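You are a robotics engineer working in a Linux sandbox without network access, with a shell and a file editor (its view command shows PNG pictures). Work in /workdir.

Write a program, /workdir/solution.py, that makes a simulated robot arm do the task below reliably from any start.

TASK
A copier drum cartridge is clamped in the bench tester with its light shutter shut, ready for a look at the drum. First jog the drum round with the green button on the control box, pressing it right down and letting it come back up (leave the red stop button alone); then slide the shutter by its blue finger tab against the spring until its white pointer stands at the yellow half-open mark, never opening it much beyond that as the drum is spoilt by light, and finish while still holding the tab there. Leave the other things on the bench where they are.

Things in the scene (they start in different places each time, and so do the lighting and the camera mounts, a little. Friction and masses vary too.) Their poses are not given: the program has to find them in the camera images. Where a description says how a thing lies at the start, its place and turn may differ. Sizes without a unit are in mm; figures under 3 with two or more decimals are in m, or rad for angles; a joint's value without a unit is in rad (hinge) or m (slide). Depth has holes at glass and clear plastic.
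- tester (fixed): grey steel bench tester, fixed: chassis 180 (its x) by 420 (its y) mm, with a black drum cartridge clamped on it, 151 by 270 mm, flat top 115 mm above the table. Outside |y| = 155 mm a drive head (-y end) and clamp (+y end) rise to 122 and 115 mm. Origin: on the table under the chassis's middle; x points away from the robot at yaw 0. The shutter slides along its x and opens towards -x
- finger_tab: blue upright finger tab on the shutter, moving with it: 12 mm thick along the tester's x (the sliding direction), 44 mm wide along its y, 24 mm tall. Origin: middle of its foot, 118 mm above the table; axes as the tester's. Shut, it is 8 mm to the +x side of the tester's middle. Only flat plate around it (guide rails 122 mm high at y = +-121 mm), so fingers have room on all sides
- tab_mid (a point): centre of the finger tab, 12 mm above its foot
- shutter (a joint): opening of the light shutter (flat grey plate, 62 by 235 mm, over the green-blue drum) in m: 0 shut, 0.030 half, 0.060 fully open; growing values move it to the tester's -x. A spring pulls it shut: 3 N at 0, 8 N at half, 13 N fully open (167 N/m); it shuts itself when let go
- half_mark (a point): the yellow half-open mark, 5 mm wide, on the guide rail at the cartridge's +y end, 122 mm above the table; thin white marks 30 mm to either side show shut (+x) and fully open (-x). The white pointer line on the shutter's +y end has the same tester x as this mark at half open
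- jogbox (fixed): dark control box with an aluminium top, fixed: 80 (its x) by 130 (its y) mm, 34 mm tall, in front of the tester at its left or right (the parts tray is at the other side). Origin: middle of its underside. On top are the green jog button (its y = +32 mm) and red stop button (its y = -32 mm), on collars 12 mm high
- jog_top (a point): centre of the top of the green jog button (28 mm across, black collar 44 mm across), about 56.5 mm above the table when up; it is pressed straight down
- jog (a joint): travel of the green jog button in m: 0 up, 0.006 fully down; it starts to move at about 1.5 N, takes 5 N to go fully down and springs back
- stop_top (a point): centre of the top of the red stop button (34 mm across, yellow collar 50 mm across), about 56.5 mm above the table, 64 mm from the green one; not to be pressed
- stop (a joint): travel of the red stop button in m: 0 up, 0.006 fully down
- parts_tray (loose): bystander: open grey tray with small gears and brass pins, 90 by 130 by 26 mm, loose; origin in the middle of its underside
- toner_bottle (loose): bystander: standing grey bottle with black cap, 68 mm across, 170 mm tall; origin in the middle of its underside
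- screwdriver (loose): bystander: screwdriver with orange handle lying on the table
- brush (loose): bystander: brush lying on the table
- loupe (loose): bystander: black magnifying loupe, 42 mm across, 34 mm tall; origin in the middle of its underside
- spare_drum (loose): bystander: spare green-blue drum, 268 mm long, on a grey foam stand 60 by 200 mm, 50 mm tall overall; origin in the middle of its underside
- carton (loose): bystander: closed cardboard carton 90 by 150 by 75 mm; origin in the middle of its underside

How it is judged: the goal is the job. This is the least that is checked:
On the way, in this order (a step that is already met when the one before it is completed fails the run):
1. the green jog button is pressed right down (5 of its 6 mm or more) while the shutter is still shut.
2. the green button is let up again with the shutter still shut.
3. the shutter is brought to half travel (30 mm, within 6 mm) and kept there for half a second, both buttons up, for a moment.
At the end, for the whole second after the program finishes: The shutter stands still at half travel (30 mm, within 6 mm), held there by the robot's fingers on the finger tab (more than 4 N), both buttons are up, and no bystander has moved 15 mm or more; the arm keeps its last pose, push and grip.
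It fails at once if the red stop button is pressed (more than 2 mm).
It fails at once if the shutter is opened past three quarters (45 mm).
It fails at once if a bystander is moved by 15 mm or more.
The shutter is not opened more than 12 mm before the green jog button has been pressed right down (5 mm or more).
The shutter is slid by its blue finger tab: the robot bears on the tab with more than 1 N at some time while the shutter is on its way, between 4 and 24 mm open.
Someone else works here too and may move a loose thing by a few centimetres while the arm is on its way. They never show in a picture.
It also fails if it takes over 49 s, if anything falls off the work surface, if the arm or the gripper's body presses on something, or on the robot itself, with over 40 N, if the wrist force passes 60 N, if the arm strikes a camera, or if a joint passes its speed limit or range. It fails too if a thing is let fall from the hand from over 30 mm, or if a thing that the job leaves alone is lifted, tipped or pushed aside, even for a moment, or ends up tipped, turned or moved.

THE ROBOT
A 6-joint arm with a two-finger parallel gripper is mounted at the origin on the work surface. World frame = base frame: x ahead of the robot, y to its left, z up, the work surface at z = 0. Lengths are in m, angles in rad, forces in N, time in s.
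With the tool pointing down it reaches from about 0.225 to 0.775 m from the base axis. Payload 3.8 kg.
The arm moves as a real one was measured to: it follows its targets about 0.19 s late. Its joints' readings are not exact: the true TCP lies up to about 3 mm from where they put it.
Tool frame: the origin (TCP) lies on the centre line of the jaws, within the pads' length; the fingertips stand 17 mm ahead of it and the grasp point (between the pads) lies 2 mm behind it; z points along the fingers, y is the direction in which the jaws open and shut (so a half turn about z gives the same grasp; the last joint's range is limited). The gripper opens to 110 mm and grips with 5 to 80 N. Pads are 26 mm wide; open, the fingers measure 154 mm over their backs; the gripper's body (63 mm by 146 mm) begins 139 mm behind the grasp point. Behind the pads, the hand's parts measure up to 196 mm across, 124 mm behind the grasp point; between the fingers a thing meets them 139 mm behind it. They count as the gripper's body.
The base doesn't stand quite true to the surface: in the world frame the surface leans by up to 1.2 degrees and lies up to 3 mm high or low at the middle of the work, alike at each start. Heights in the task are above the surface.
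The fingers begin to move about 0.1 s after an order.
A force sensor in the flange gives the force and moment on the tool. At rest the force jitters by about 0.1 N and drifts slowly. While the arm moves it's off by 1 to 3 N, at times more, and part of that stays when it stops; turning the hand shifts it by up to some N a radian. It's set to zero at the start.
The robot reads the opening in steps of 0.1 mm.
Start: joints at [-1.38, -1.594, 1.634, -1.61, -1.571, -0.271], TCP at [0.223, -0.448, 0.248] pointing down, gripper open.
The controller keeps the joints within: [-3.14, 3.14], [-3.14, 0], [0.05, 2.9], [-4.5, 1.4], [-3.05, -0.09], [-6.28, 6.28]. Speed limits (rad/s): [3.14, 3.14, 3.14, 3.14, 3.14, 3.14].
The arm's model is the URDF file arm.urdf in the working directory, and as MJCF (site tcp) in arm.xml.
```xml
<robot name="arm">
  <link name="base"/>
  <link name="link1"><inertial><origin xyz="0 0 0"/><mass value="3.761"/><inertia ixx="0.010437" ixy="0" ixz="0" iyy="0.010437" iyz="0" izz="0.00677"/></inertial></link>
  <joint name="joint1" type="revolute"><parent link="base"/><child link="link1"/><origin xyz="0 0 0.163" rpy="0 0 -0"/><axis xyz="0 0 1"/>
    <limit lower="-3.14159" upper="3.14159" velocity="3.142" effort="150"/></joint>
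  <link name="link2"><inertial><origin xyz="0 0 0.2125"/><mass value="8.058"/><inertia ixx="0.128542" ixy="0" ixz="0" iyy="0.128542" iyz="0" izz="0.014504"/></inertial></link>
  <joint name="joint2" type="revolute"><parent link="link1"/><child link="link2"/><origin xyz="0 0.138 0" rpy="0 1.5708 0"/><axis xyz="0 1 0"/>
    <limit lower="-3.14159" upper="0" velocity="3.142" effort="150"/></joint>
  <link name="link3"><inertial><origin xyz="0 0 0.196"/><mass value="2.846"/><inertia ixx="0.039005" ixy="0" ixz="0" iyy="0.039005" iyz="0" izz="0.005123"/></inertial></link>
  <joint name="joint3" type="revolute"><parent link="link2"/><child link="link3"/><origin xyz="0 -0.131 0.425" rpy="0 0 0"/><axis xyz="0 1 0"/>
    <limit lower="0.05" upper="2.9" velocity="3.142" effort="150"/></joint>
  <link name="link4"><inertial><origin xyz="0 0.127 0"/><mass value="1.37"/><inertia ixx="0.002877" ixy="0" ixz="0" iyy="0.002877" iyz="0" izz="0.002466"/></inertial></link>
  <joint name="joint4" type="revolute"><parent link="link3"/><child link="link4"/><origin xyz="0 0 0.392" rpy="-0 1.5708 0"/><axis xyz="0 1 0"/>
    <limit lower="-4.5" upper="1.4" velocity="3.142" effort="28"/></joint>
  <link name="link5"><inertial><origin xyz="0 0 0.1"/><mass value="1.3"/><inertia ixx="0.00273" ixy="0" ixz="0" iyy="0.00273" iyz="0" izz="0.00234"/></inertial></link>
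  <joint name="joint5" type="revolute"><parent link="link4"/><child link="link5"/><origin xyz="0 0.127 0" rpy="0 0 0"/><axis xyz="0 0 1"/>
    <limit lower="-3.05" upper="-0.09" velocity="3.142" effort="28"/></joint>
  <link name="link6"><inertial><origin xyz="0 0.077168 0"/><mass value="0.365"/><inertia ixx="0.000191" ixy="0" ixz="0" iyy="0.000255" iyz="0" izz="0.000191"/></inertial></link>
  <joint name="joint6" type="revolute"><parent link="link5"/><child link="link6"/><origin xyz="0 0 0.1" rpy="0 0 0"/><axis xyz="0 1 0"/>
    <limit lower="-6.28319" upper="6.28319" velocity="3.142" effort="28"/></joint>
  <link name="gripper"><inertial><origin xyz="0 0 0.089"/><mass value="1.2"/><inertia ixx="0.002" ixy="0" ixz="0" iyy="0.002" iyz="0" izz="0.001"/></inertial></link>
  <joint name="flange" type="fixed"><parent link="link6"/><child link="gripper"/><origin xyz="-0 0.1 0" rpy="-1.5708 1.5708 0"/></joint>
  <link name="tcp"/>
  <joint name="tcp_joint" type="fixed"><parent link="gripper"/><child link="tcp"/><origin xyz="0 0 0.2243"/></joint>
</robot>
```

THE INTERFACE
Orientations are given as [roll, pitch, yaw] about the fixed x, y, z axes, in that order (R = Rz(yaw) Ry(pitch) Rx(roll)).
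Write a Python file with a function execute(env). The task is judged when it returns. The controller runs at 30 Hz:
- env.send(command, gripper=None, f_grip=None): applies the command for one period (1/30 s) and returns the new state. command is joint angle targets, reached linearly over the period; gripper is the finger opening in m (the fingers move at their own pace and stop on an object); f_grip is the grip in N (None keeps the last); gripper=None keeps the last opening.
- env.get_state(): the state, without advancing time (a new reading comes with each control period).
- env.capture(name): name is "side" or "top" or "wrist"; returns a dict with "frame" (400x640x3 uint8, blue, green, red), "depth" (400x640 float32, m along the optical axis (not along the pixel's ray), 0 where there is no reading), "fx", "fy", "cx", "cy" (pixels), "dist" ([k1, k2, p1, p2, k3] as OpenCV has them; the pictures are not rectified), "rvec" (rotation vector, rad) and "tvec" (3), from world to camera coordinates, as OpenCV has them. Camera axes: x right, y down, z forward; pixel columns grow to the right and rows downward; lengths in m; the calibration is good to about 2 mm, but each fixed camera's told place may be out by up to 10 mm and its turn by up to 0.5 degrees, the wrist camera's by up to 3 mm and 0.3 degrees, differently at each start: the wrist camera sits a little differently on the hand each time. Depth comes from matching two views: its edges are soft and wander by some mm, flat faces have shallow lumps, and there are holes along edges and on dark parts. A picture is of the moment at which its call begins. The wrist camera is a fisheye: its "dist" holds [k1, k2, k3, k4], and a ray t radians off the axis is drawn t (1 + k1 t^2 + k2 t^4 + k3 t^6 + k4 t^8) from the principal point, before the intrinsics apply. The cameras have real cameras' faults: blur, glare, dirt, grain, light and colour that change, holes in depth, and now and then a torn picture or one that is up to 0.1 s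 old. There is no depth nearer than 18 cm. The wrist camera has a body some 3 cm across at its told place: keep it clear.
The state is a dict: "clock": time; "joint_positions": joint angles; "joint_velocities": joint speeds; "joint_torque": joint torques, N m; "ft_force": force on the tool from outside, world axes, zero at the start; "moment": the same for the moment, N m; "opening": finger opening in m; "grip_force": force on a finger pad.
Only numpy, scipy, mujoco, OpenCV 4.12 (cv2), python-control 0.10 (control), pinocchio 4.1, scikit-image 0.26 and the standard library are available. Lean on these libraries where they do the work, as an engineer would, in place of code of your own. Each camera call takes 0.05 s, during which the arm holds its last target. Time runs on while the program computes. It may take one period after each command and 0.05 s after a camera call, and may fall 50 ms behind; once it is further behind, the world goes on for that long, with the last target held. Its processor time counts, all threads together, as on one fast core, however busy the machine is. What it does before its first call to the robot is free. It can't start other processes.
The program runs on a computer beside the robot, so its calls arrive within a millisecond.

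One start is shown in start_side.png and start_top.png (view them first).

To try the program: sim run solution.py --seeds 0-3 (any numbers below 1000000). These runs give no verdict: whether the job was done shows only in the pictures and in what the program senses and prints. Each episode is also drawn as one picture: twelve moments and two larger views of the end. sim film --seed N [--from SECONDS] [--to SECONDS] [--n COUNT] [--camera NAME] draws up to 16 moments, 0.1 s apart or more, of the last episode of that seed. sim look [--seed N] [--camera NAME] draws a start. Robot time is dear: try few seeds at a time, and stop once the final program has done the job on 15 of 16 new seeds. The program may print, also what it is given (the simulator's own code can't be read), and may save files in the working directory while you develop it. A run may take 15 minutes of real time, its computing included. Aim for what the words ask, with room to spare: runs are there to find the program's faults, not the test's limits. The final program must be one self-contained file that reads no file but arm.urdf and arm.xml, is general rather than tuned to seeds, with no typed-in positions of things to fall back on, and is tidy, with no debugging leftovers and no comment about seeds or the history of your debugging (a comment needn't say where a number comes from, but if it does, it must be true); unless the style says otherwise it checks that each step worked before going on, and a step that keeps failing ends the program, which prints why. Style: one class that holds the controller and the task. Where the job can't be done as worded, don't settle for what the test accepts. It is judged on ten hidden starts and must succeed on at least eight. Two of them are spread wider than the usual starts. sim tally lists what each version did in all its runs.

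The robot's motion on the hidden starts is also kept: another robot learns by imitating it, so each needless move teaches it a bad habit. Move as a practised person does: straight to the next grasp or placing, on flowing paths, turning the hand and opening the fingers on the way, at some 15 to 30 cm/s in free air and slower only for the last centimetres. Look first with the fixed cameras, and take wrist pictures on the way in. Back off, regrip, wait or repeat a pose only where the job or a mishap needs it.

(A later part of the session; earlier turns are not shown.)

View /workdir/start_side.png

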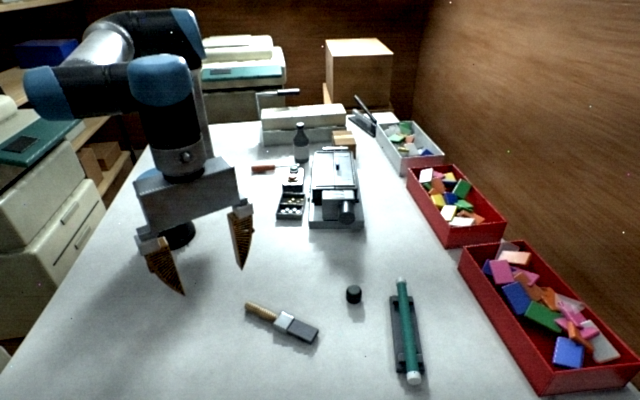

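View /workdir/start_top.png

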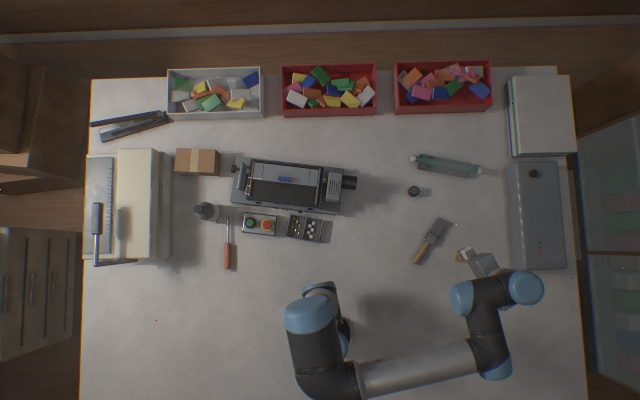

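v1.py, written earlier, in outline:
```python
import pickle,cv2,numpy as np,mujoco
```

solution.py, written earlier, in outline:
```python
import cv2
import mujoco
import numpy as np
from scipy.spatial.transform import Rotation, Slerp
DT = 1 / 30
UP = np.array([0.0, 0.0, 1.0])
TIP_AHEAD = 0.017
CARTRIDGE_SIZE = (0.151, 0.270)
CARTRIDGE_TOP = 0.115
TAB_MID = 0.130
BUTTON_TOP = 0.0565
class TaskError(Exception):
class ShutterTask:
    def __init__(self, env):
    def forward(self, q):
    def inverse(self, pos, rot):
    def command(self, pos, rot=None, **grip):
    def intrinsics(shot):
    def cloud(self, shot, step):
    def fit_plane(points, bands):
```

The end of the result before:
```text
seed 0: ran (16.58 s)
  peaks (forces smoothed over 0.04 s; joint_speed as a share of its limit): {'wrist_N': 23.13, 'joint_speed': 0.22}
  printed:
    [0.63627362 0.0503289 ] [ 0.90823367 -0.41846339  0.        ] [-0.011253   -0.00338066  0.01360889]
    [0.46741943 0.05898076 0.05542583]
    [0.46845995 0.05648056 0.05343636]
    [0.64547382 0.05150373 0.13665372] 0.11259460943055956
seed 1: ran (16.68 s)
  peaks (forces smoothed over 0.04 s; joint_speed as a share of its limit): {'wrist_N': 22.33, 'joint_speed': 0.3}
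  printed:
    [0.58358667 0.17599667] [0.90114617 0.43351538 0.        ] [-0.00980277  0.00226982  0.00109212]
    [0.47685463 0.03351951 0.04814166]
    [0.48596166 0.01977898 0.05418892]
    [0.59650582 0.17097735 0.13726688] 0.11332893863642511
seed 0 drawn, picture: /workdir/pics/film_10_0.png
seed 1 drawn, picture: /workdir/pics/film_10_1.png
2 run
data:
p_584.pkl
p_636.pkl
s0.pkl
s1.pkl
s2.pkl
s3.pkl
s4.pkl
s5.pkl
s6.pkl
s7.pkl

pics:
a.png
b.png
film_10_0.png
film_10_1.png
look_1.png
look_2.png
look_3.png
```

```bash
cd /workdir; cat > v2.py <<'E'
import pickle,cv2,numpy as np
np.set_printoptions(precision=1,suppress=True,linewidth=150)
rows=[]
for f in('636','584'):
    top,shots,log=pickle.load(open(f'data/p_{f}.pkl','rb'))
    for i,l in enumerate(log):
        if l[1] and (i%3==0): print('%.2f'%l[0],l[1],l[2]*1000,(l[3]-l[2])*1000,l[4],'%.1f %.1f'%(l[5]*1000,l[6]))
    rows+=[s['frame'] for s in shots]
cv2.imwrite('pics/a.png',np.vstack([np.hstack([rows[i] for i in r]) for r in((0,1,3),(4,5,7),(8,12,15))]))
E
python3 v2.py
```

View /workdir/pics/a.png

View /workdir/pics/film_10_0.png

```text
5.63 press [468.5  56.5  65.2] [ 0.  -0.   0.4] [ -8.7 -11.2  -0.1] 0.4 0.0
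5.73 press [468.5  56.5  64.4] [ 0. -0.  1.] [ -8.2 -11.5   0.6] 0.4 0.0
5.83 press [468.5  56.5  63.6] [ 0.  -0.   1.3] [ -8.5 -10.7  -0.5] 0.4 0.0
5.93 press [468.5  56.5  62.8] [ 0.  -0.   1.4] [ -8.1 -10.8  -0.4] 0.4 0.0
6.03 press [468.5  56.5  62. ] [ 0.  -0.   1.4] [ -8.3 -10.6  -0.3] 0.4 0.0
6.13 press [468.5  56.5  61.2] [-0.   0.   1.4] [ -8.7 -10.8  -0.7] 0.4 0.0
6.23 press [468.5  56.5  60.4] [0.  0.  1.5] [ -8.3 -11.3  -0.3] 0.4 0.0
6.33 press [468.5  56.5  59.6] [-0.   0.   1.4] [ -8.1 -10.7  -0.4] 0.4 0.0
6.43 press [468.5  56.5  58.8] [0.  0.  1.5] [ -8.4 -11.    0.1] 0.4 0.0
6.53 press [468.5  56.5  58. ] [-0.   0.   1.5] [ -8.5 -11.3   0.2] 0.4 0.0
6.63 press [468.5  56.5  57.2] [0.  0.  1.5] [ -8.8 -10.6   0.2] 0.4 0.0
6.73 press [468.5  56.5  56.4] [0.  0.  1.5] [ -8.2 -10.7  -0. ] 0.4 0.0
6.83 press [468.5  56.5  55.6] [ 0.  -0.   1.5] [ -9.3 -10.5  -0.4] 0.4 0.0
6.93 press [468.5  56.5  54.8] [-0.   0.   1.5] [ -8.7 -10.4   0.3] 0.4 0.0
7.03 press [468.5  56.5  54. ] [0.  0.  1.5] [ -8.6 -11.5  -0.6] 0.4 0.0
7.13 press [468.5  56.5  53.2] [ 0.  -0.   1.5] [ -9.2 -10.5   0.1] 0.4 0.0
7.23 press [468.5  56.5  52.4] [-0.   0.   1.5] [ -8.2 -10.2  -0.2] 0.4 0.0
7.33 press [468.5  56.5  51.6] [ 0.1 -0.   1.5] [ -9.  -11.    0.9] 0.4 0.8
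7.43 press [468.5  56.5  50.8] [ 0.  -0.   1.5] [ -8.7 -11.4   1.6] 0.4 1.0
7.53 press [468.5  56.5  50. ] [ 0.1 -0.   1.6] [ -8.5 -10.7   2.2] 0.4 1.2
7.63 press [468.5  56.5  49.2] [ 0.1 -0.   1.6] [ -8.8 -10.5   2.6] 0.4 1.4
7.73 press [468.5  56.5  48.4] [ 0.1 -0.   1.6] [ -9.  -10.1   2.9] 0.4 1.7
7.83 press [468.5  56.5  47.6] [ 0.1 -0.   1.6] [ -9.5 -10.5   3.9] 0.4 1.9
7.93 press [468.5  56.5  46.8] [ 0.1 -0.   1.6] [ -9.1 -10.4   3.7] 0.4 2.1
8.03 press [468.5  56.5  46. ] [ 0.1 -0.   1.7] [-10.  -11.    4.6] 0.4 2.3
8.13 press [468.5  56.5  45.2] [ 0.2 -0.   1.8] [-11.  -10.6   9.2] 0.5 4.8
8.23 press [468.5  56.5  45.2] [ 0.3 -0.1  1.3] [-14.  -10.5  16.9] 0.5 8.2
8.33 press [468.5  56.5  45.2] [ 0.4 -0.1  1.1] [-15.6 -11.   20.3] 0.5 9.9
8.43 press [468.5  56.5  45.2] [ 0.4 -0.1  1. ] [-16.6 -10.7  21.6] 0.5 10.5
8.53 press [468.5  56.5  45.2] [ 0.4 -0.1  1. ] [-16.6 -10.2  22.1] 0.5 10.7
8.63 press [468.5  56.5  45.2] [ 0.5 -0.1  1. ] [-16.6 -10.4  21.8] 0.5 10.8
11.23 down [643.6  47.1 178.4] [-0.1 -0.1  1.6] [ -8.9 -10.9  -1.1] 45.1 0.0
11.33 down [643.7  47.5 174. ] [-0.1 -0.4  5.2] [ -9.5 -11.3  -0.8] 45.1 0.0
11.43 down [644.   48.  167.6] [-0.2 -0.7  9. ] [ -8.3 -10.6  -0.5] 45.1 0.0
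11.53 down [644.2  48.6 159.8] [-0.3 -1.  12.1] [ -8.7 -10.9   1.1] 45.1 0.0
11.63 down [644.5  49.2 151.3] [-0.4 -1.1 14.1] [ -9.1 -11.6   1.1] 45.1 0.0
11.73 down [644.8  49.9 142.8] [-0.4 -1.2 15. ] [ -7.9 -11.7   0.2] 45.1 0.0
11.83 down [645.1  50.5 135. ] [-0.4 -1.1 14.7] [ -8.7 -11.4  -0.6] 45.1 0.0
11.93 down [645.3  51.  128.6] [-0.4 -1.  13. ] [ -7.5 -11.   -0. ] 45.1 0.0
12.03 down [645.4  51.4 124.2] [-0.3 -0.8 10.2] [ -8.4 -11.3  -1. ] 45.1 0.0
12.13 down [645.5  51.5 122.6] [-0.2 -0.5  6. ] [ -8.7 -11.   -0.7] 45.1 0.0
12.23 down [645.5  51.5 122.6] [-0.2 -0.2  2.5] [ -8.6 -10.6  -0. ] 45.1 0.0
12.33 down [645.5  51.5 122.6] [-0.1 -0.1  0.9] [ -8.7 -10.1   0.6] 45.1 0.0
12.43 down [645.5  51.5 122.6] [-0.  -0.   0.3] [ -9.2 -10.4   0.1] 45.1 0.0
12.53 down [645.5  51.5 122.6] [ 0.  -0.   0.1] [ -8.5 -10.4   0.2] 45.1 0.0
12.68 grip [645.5  51.5 122.6] [-0. -0.  0.] [ -8.4 -10.5  -0. ] 45.1 0.0
12.78 grip [645.5  51.5 122.6] [ 0. -0.  0.] [ -8.5 -10.5   0.3] 19.0 0.0
12.88 grip [645.5  51.5 122.6] [-1.5  0.8 -0.2] [-23.2  -7.4   7.4] 11.0 20.0
12.98 grip [645.5  51.5 122.6] [-1.5  0.8 -0.2] [-23.3  -7.5   7.3] 11.0 20.0
13.08 grip [645.5  51.5 122.6] [-1.5  0.8 -0.2] [-23.2  -7.6   7.4] 11.0 20.0
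13.18 grip [645.5  51.5 122.6] [-1.5  0.8 -0.2] [-23.2  -7.5   7.1] 11.0 20.0
13.28 grip [645.5  51.5 122.6] [-1.5  0.7 -0.2] [-23.2  -7.9   7.3] 11.0 20.0
13.38 grip [645.5  51.5 122.6] [-1.5  0.8 -0.2] [-23.   -7.6   7. ] 11.0 20.0
13.48 grip [645.5  51.5 122.6] [-1.4  0.8 -0.2] [-23.3  -7.5   7.1] 11.0 20.0
13.58 grip [645.5  51.5 122.6] [-1.5  0.8 -0.2] [-23.2  -7.5   7.3] 11.0 20.0
13.73 slide [644.7  51.9 122.6] [-0.7  0.4 -0.2] [-22.6  -7.7   7.3] 11.0 20.0
13.83 slide [642.6  52.8 122.6] [ 1.2 -0.5 -0.2] [-19.4  -9.    4.9] 10.9 20.0
13.93 slide [639.6  54.2 122.6] [ 3.8 -1.7 -0.1] [ -8.5 -11.5  -1. ] 10.9 20.0
14.03 slide [635.9  55.9 122.6] [ 5.8 -2.8 -0.1] [ -5.3 -12.3  -3.1] 10.9 20.0
14.13 slide [631.9  57.8 122.6] [ 6.9 -3.5 -0.1] [ -5.1 -14.3  -3.5] 10.9 20.0
14.23 slide [627.8  59.6 122.6] [ 7.4 -3.9 -0.1] [ -5.8 -16.2  -2.8] 10.9 20.0
14.33 slide [624.1  61.3 122.6] [ 7.2 -4.1 -0.1] [ -5.  -18.3  -3.4] 10.9 20.0
14.43 slide [621.1  62.8 122.6] [ 6.5 -4.1 -0. ] [ -4.8 -20.5  -4. ] 10.9 20.0
14.53 slide [619.   63.7 122.6] [ 5.2 -3.7 -0. ] [ -4.9 -21.3  -2.7] 10.9 20.0
14.63 slide [618.2  64.1 122.6] [ 3.3 -3.   0. ] [ -4.8 -22.8  -3.5] 10.9 20.0
14.73 slide [618.2  64.1 122.6] [ 1.6 -2.3  0.1] [ -4.9 -22.8  -2.8] 10.9 20.0
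14.83 slide [618.2  64.1 122.6] [ 0.9 -2.1  0.1] [ -4.9 -23.3  -2.7] 10.9 20.0
14.93 slide [618.2  64.1 122.6] [ 0.6 -1.9  0.1] [ -4.3 -23.3  -2.7] 11.0 20.0
15.03 slide [618.2  64.1 122.6] [ 0.5 -1.9  0.1] [ -4.4 -23.5  -2.5] 11.0 20.0
15.13 slide [618.2  64.1 122.6] [ 0.5 -1.9  0.1] [ -4.5 -23.3  -2.3] 11.0 20.0
15.23 slide [618.2  64.1 122.6] [ 0.4 -1.9  0.1] [ -4.4 -24.   -2.4] 11.0 20.0
5.63 press [486.   19.8  65.9] [-0.   0.   0.3] [-5.9  8.6  0.7] 0.4 0.0
5.73 press [486.   19.8  65.1] [0. 0. 1.] [-6.3  8.6  1. ] 0.4 0.0
5.83 press [486.   19.8  64.3] [0.  0.  1.3] [-6.1  8.3  0.7] 0.4 0.0
5.93 press [486.   19.8  63.5] [0.  0.  1.4] [-6.3  8.8  0.4] 0.4 0.0
6.03 press [486.   19.8  62.7] [ 0.  -0.   1.4] [-6.6  8.3  0.9] 0.4 0.0
6.13 press [486.   19.8  61.9] [-0.   0.   1.4] [-6.   9.1  0.1] 0.4 0.0
6.23 press [486.   19.8  61.1] [-0.  -0.   1.5] [-6.5  9.2  0. ] 0.4 0.0
6.33 press [486.   19.8  60.3] [ 0.  -0.   1.5] [-7.1  9.5 -0.1] 0.4 0.0
6.43 press [486.   19.8  59.5] [-0.   0.   1.5] [-6.2  9.6  0.3] 0.4 0.0
6.53 press [486.   19.8  58.7] [0.  0.  1.5] [-5.8  8.9 -0. ] 0.4 0.0
6.63 press [486.   19.8  57.9] [0.  0.  1.5] [-5.2  9.1  0.3] 0.4 0.0
6.73 press [486.   19.8  57.1] [0.  0.  1.4] [-6.   8.7  0.5] 0.4 0.0
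6.83 press [486.   19.8  56.3] [0.  0.  1.5] [-5.8  9.2  0.1] 0.4 0.0
6.93 press [486.   19.8  55.5] [0.  0.  1.4] [-5.4  9.3  0. ] 0.4 0.0
7.03 press [486.   19.8  54.7] [-0.   0.   1.4] [-4.9  8.7  0.1] 0.4 0.0
7.13 press [486.   19.8  53.9] [ 0.  -0.   1.5] [-6.   8.5  0.8] 0.4 0.0
7.23 press [486.   19.8  53.1] [0.  0.  1.5] [-5.8  8.2  0.3] 0.4 0.0
7.33 press [486.   19.8  52.3] [-0.  -0.   1.4] [-6.3  8.6  0.5] 0.4 0.0
7.43 press [486.   19.8  51.5] [ 0.1 -0.   1.5] [-6.6  8.7  2.3] 0.4 0.8
7.53 press [486.   19.8  50.7] [ 0.  -0.   1.5] [-7.2  8.8  2. ] 0.4 1.0
7.63 press [486.   19.8  49.9] [ 0.1 -0.   1.6] [-6.4  9.   2.7] 0.4 1.2
7.73 press [486.   19.8  49.1] [ 0.1 -0.   1.6] [-6.5  9.   3.7] 0.4 1.4
7.83 press [486.   19.8  48.3] [ 0.1 -0.   1.6] [-7.   8.7  4. ] 0.4 1.7
7.93 press [486.   19.8  47.5] [ 0.1 -0.   1.6] [-6.9  8.4  4.4] 0.4 1.9
8.03 press [486.   19.8  46.7] [ 0.1 -0.1  1.7] [-6.9  8.3  5. ] 0.4 2.1
8.13 press [486.   19.8  45.9] [ 0.1 -0.   1.7] [-7.1  9.   5.5] 0.4 2.3
8.23 press [486.   19.8  45.1] [ 0.1 -0.   1.8] [-8.5  9.8  9.6] 0.5 4.6
8.33 press [486.   19.8  45.1] [ 0.3 -0.1  1.3] [-11.    9.2  16.6] 0.5 7.9
8.43 press [486.   19.8  45.1] [ 0.4 -0.1  1.1] [-12.7   9.9  19.5] 0.5 9.6
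8.53 press [486.   19.8  45.1] [ 0.4 -0.1  1.1] [-13.5   9.6  21.2] 0.5 10.1
8.63 press [486.   19.8  45.1] [ 0.4 -0.1  1. ] [-13.9   9.8  21.6] 0.5 10.3
8.73 press [486.   19.8  45.1] [ 0.4 -0.1  1. ] [-13.6   9.8  21.5] 0.5 10.4
11.33 down [591.  179.2 178.4] [-0.2  0.2  1.5] [-6.1  8.1 -0.1] 45.1 0.0
11.43 down [591.4 178.6 174.1] [-0.4  0.7  5.1] [-6.4  8.1 -0. ] 45.1 0.0
11.53 down [592.  177.6 167.8] [-0.8  1.3  8.9] [-5.6  7.9  0.5] 45.1 0.0
11.63 down [592.8 176.5 160.1] [-1.1  1.8 11.9] [-6.4  8.6  0.4] 45.1 0.0
11.73 down [593.7 175.2 151.7] [-1.3  2.1 14. ] [-5.4  8.7 -0.4] 45.1 0.0
11.83 down [594.5 174.  143.3] [-1.4  2.2 14.8] [-5.8  7.9  1.4] 45.1 0.0
11.93 down [595.3 172.8 135.6] [-1.4  2.1 14.5] [-5.7  8.3  1. ] 45.1 0.0
12.03 down [595.9 171.9 129.2] [-1.2  1.9 12.9] [-5.3  8.   0.4] 45.1 0.0
12.13 down [596.3 171.2 124.9] [-1.   1.5 10. ] [-5.9  8.7 -0.3] 45.1 0.0
12.23 down [596.5 171.  123.3] [-0.6  0.9  6. ] [-6.7  9.6  0.5] 45.1 0.0
12.33 down [596.5 171.  123.3] [-0.3  0.3  2.5] [-5.5  7.9  0.2] 45.1 0.0
12.43 down [596.5 171.  123.3] [-0.1  0.1  0.9] [-6.4  8.   0.9] 45.1 0.0
12.53 down [596.5 171.  123.3] [-0.1  0.   0.3] [-6.2  8.8  0.9] 45.1 0.0
12.63 down [596.5 171.  123.3] [-0.   0.   0.1] [-6.3  9.2  1.6] 45.1 0.0
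12.78 grip [596.5 171.  123.3] [-0.  0.  0.] [-6.5  9.4  1.3] 45.1 0.0
12.88 grip [596.5 171.  123.3] [-0. -0.  0.] [-6.2  9.1  1.3] 19.0 0.0
12.98 grip [596.5 171.  123.3] [0.2 0.2 0. ] [-3.3 10.3 -0.5] 10.2 20.0
13.08 grip [596.5 171.  123.3] [0.3 0.1 0.1] [-3.6 10.3 -0. ] 10.2 20.0
13.18 grip [596.5 171.  123.3] [0.2 0.1 0. ] [-3.5 10.4 -0.2] 10.2 20.0
13.28 grip [596.5 171.  123.3] [0.3 0.1 0. ] [-3.5 10.4 -0. ] 10.2 20.0
13.38 grip [596.5 171.  123.3] [0.3 0.2 0.1] [-3.5 10.7  0. ] 10.2 20.0
13.48 grip [596.5 171.  123.3] [0.3 0.1 0.1] [-3.5 10.1 -0.1] 10.2 20.0
13.58 grip [596.5 171.  123.3] [0.3 0.1 0.1] [-3.9 10.2 -0. ] 10.2 20.0
13.68 grip [596.5 171.  123.3] [0.3 0.2 0.1] [-3.3 10.4 -0.3] 10.2 20.0
13.83 slide [595.7 170.6 123.3] [1.  0.5 0.1] [-3.  10.2 -0.3] 10.2 20.0
13.93 slide [593.7 169.6 123.3] [2.7 1.3 0.1] [-2.9 10.9 -0.8] 10.2 20.0
14.03 slide [590.7 168.2 123.3] [4.5 2.2 0.1] [-2.3 11.1 -0.8] 10.2 20.0
14.13 slide [587.  166.4 123.3] [6.  3.  0.1] [-2.  11.3 -1.8] 10.2 20.0
14.23 slide [583.  164.5 123.3] [7.  3.5 0.1] [-1.2 11.9 -1.2] 10.2 20.0
14.33 slide [579.  162.5 123.3] [7.5 3.8 0.1] [-1.2 11.4 -1.2] 10.2 20.0
14.43 slide [575.3 160.8 123.3] [7.4 3.7 0.2] [-0.6 12.9 -2.6] 10.2 20.0
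14.53 slide [572.3 159.3 123.3] [6.7 3.5 0.2] [ 0.1 13.5 -1.9] 10.2 20.0
14.63 slide [570.2 158.3 123.3] [5.4 2.9 0.2] [ 0.5 13.7 -1.7] 10.2 20.0
14.73 slide [569.5 158.  123.3] [3.5 2.  0.3] [ 0.6 13.8 -1.2] 10.2 20.0
14.83 slide [569.5 158.  123.3] [1.9 1.2 0.4] [ 1.1 14.4 -1.1] 10.2 20.0
14.93 slide [569.5 158.  123.3] [1.2 0.9 0.3] [ 0.2 14.9 -0.9] 10.2 20.0
15.03 slide [569.5 158.  123.3] [0.9 0.8 0.3] [ 0.8 14.1 -0.8] 10.2 20.0
15.13 slide [569.5 158.  123.3] [0.8 0.7 0.4] [ 0.9 14.  -0.5] 10.2 20.0
15.23 slide [569.5 158.  123.3] [0.8 0.7 0.4] [ 0.6 14.1 -0.5] 10.2 20.0
15.33 slide [569.5 158.  123.3] [0.8 0.7 0.4] [ 0.7 13.9 -1.1] 10.2 20.0
```

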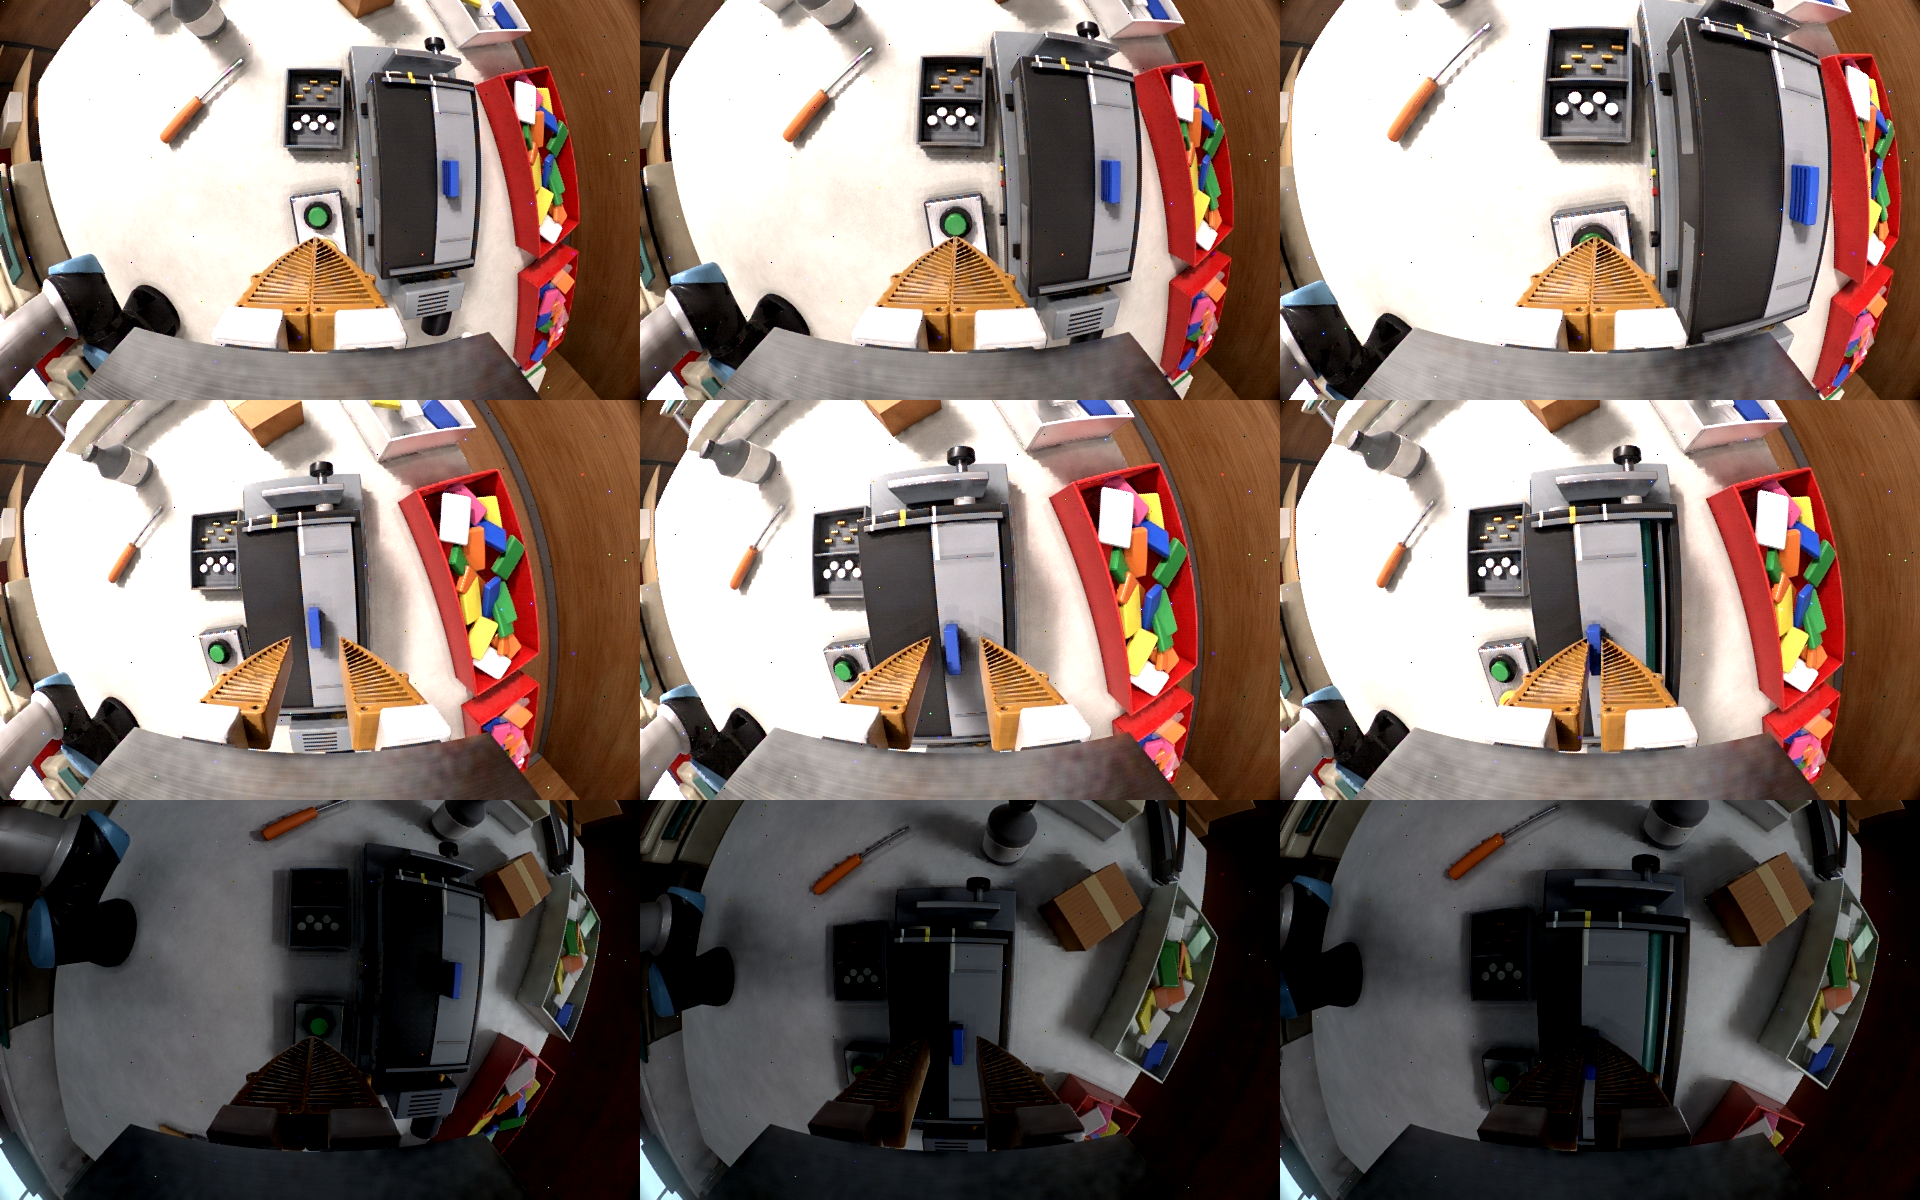

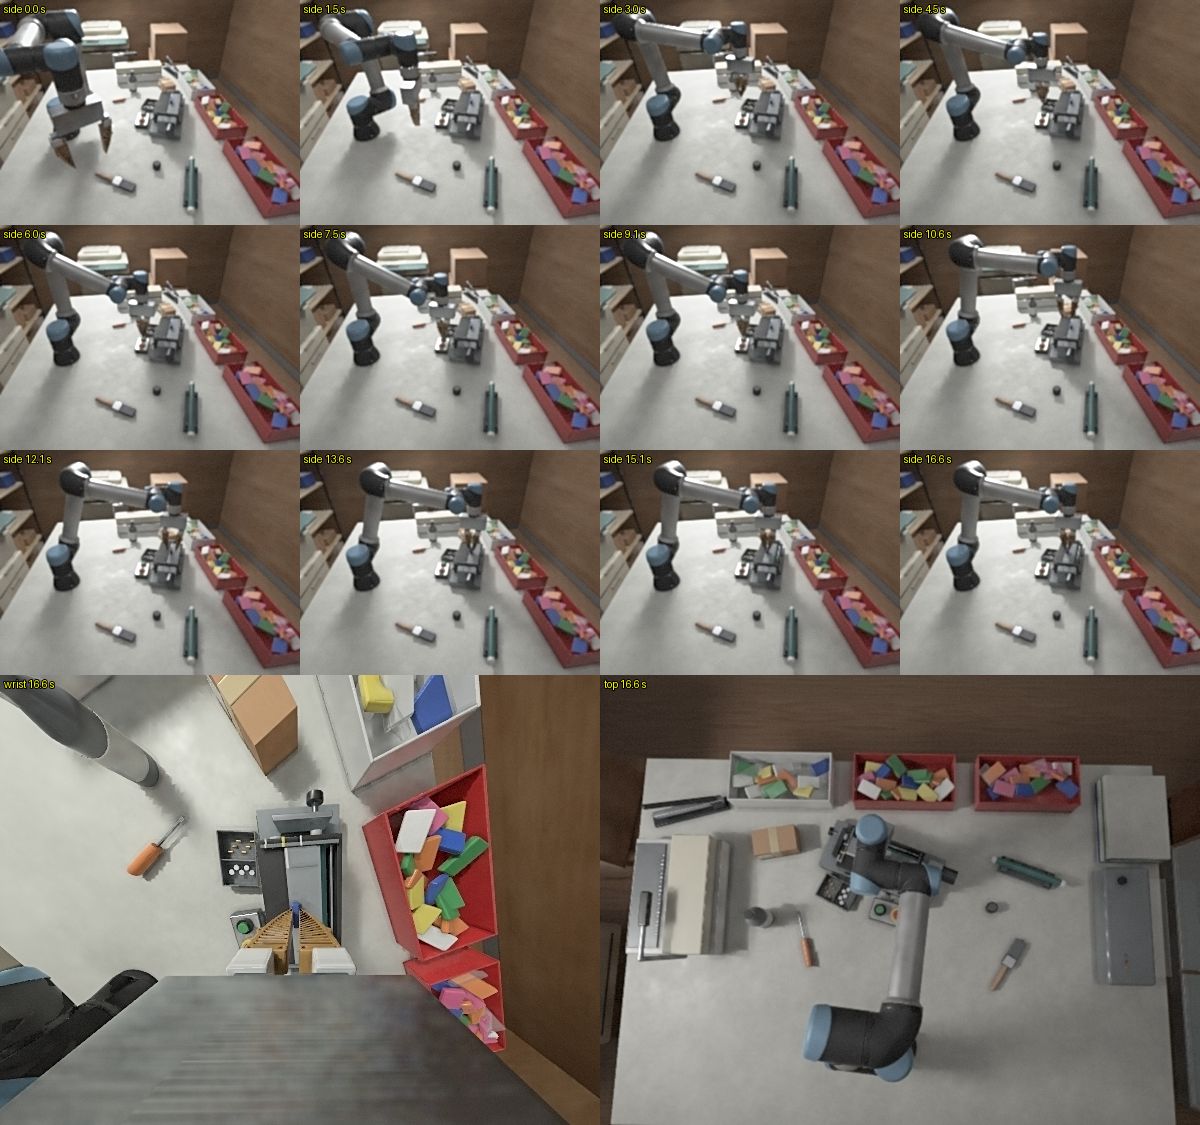

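```bash
cd /workdir; cat > v3.py <<'E'
import pickle,cv2,numpy as np
from v1 import cloud
from solution import ShutterTask as S
rows=[];hs=[]
for f,c,x in(('636',[.6455,.0515],[.908,-.418]),('584',[.5965,.171],[.901,.4335])):
    top,shots,log=pickle.load(open(f'data/p_{f}.pkl','rb'))
    x=np.r_[x,0];y=np.cross([0,0,1],x);r=[]
    for i,s in enumerate(shots):
        W=cloud(s);P=W[s['depth']>0];d=np.linalg.norm(P[:,:2]-c,axis=1)
        pl=S.fit_plane(P[(d<.35)&(abs(P[:,2])<.03)],(.02,.008,.004))
        H=W[...,2]-W[...,:2]@pl[:2]-pl[2];L=(W[...,:2]-c)@np.c_[x[:2],y[:2]];ok=s['depth']>0
        sh=ok&(abs(L[...,0]-.012)<.018)&(abs(abs(L[...,1])-.065)<.03)&(H>.1)&(H<.13)
        print(f,i,pl[:2],'z at tab %.4f'%(pl@np.r_[c,1]),'shutter %.4f'%np.median(H[sh]),sh.sum())
        if i in(0,4):
            h=cv2.applyColorMap(np.clip((H+.02)/.18*255,0,255).astype('u1'),cv2.COLORMAP_TURBO);h[~ok]=0;hs.append(h)
        if i in(0,4,6,7):
            a,b=np.meshgrid(np.arange(-90,70,.5)*1e-3,np.arange(150,-130,-.5)*1e-3)
            G=np.r_[c,pl@np.r_[c,1]+.119]+a[...,None]*x+b[...,None]*y
            uv=cv2.fisheye.projectPoints(G.reshape(-1,1,3),s['rvec'],s['tvec'],S.intrinsics(s),s['dist'])[0].reshape(*a.shape,2).astype('f4')
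            im=cv2.remap(s['frame'],uv,None,1).astype(float);r.append(np.clip(im/np.percentile(im,99.5)*255,0,255).astype('u1'))
    rows.append(np.hstack(r))
cv2.imwrite('pics/a.png',np.vstack(rows));cv2.imwrite('pics/b.png',np.vstack([np.hstack(hs[:2]),np.hstack(hs[2:])]))
E
python3 v3.py
```

View /workdir/pics/a.png

View /workdir/pics/b.png

```text
636 0 [-0.0105 -0.0035] z at tab -0.0045 shutter 0.1181 1968
636 1 [-0.01   -0.0035] z at tab -0.0042 shutter 0.1180 2430
636 2 [-0.007  -0.0032] z at tab -0.0035 shutter 0.1176 1346
636 3 [-0.0064 -0.0028] z at tab -0.0035 shutter nan 0
636 4 [-0.0113 -0.004 ] z at tab -0.0047 shutter 0.1183 1652
636 5 [-0.0113 -0.0043] z at tab -0.0046 shutter 0.1183 2442
636 6 [-0.0104 -0.0044] z at tab -0.0046 shutter 0.1184 2463
636 7 [-0.0118 -0.0035] z at tab -0.0046 shutter 0.1179 2148
584 0 [-0.0071 -0.0059] z at tab -0.0033 shutter 0.1178 1952
584 1 [-0.0072 -0.0053] z at tab -0.0034 shutter 0.1178 2422
584 2 [-0.0072 -0.0041] z at tab -0.0034 shutter 0.1178 987
584 3 [-0.0076 -0.003 ] z at tab -0.0035 shutter nan 0
584 4 [-0.0074 -0.006 ] z at tab -0.0037 shutter 0.1180 1577
584 5 [-0.0073 -0.0059] z at tab -0.0039 shutter 0.1180 2428
584 6 [-0.0073 -0.0059] z at tab -0.0039 shutter 0.1180 2435
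584 7 [-0.0077 -0.0063] z at tab -0.0038 shutter 0.1176 2239
numpy/_core/fromnumeric.py:3860: RuntimeWarning: Mean of empty slice.
  return _methods._mean(a, axis=axis, dtype=dtype,
numpy/_core/_methods.py:144: RuntimeWarning: invalid value encountered in scalar divide
  ret = ret.dtype.type(ret / rcount)
```

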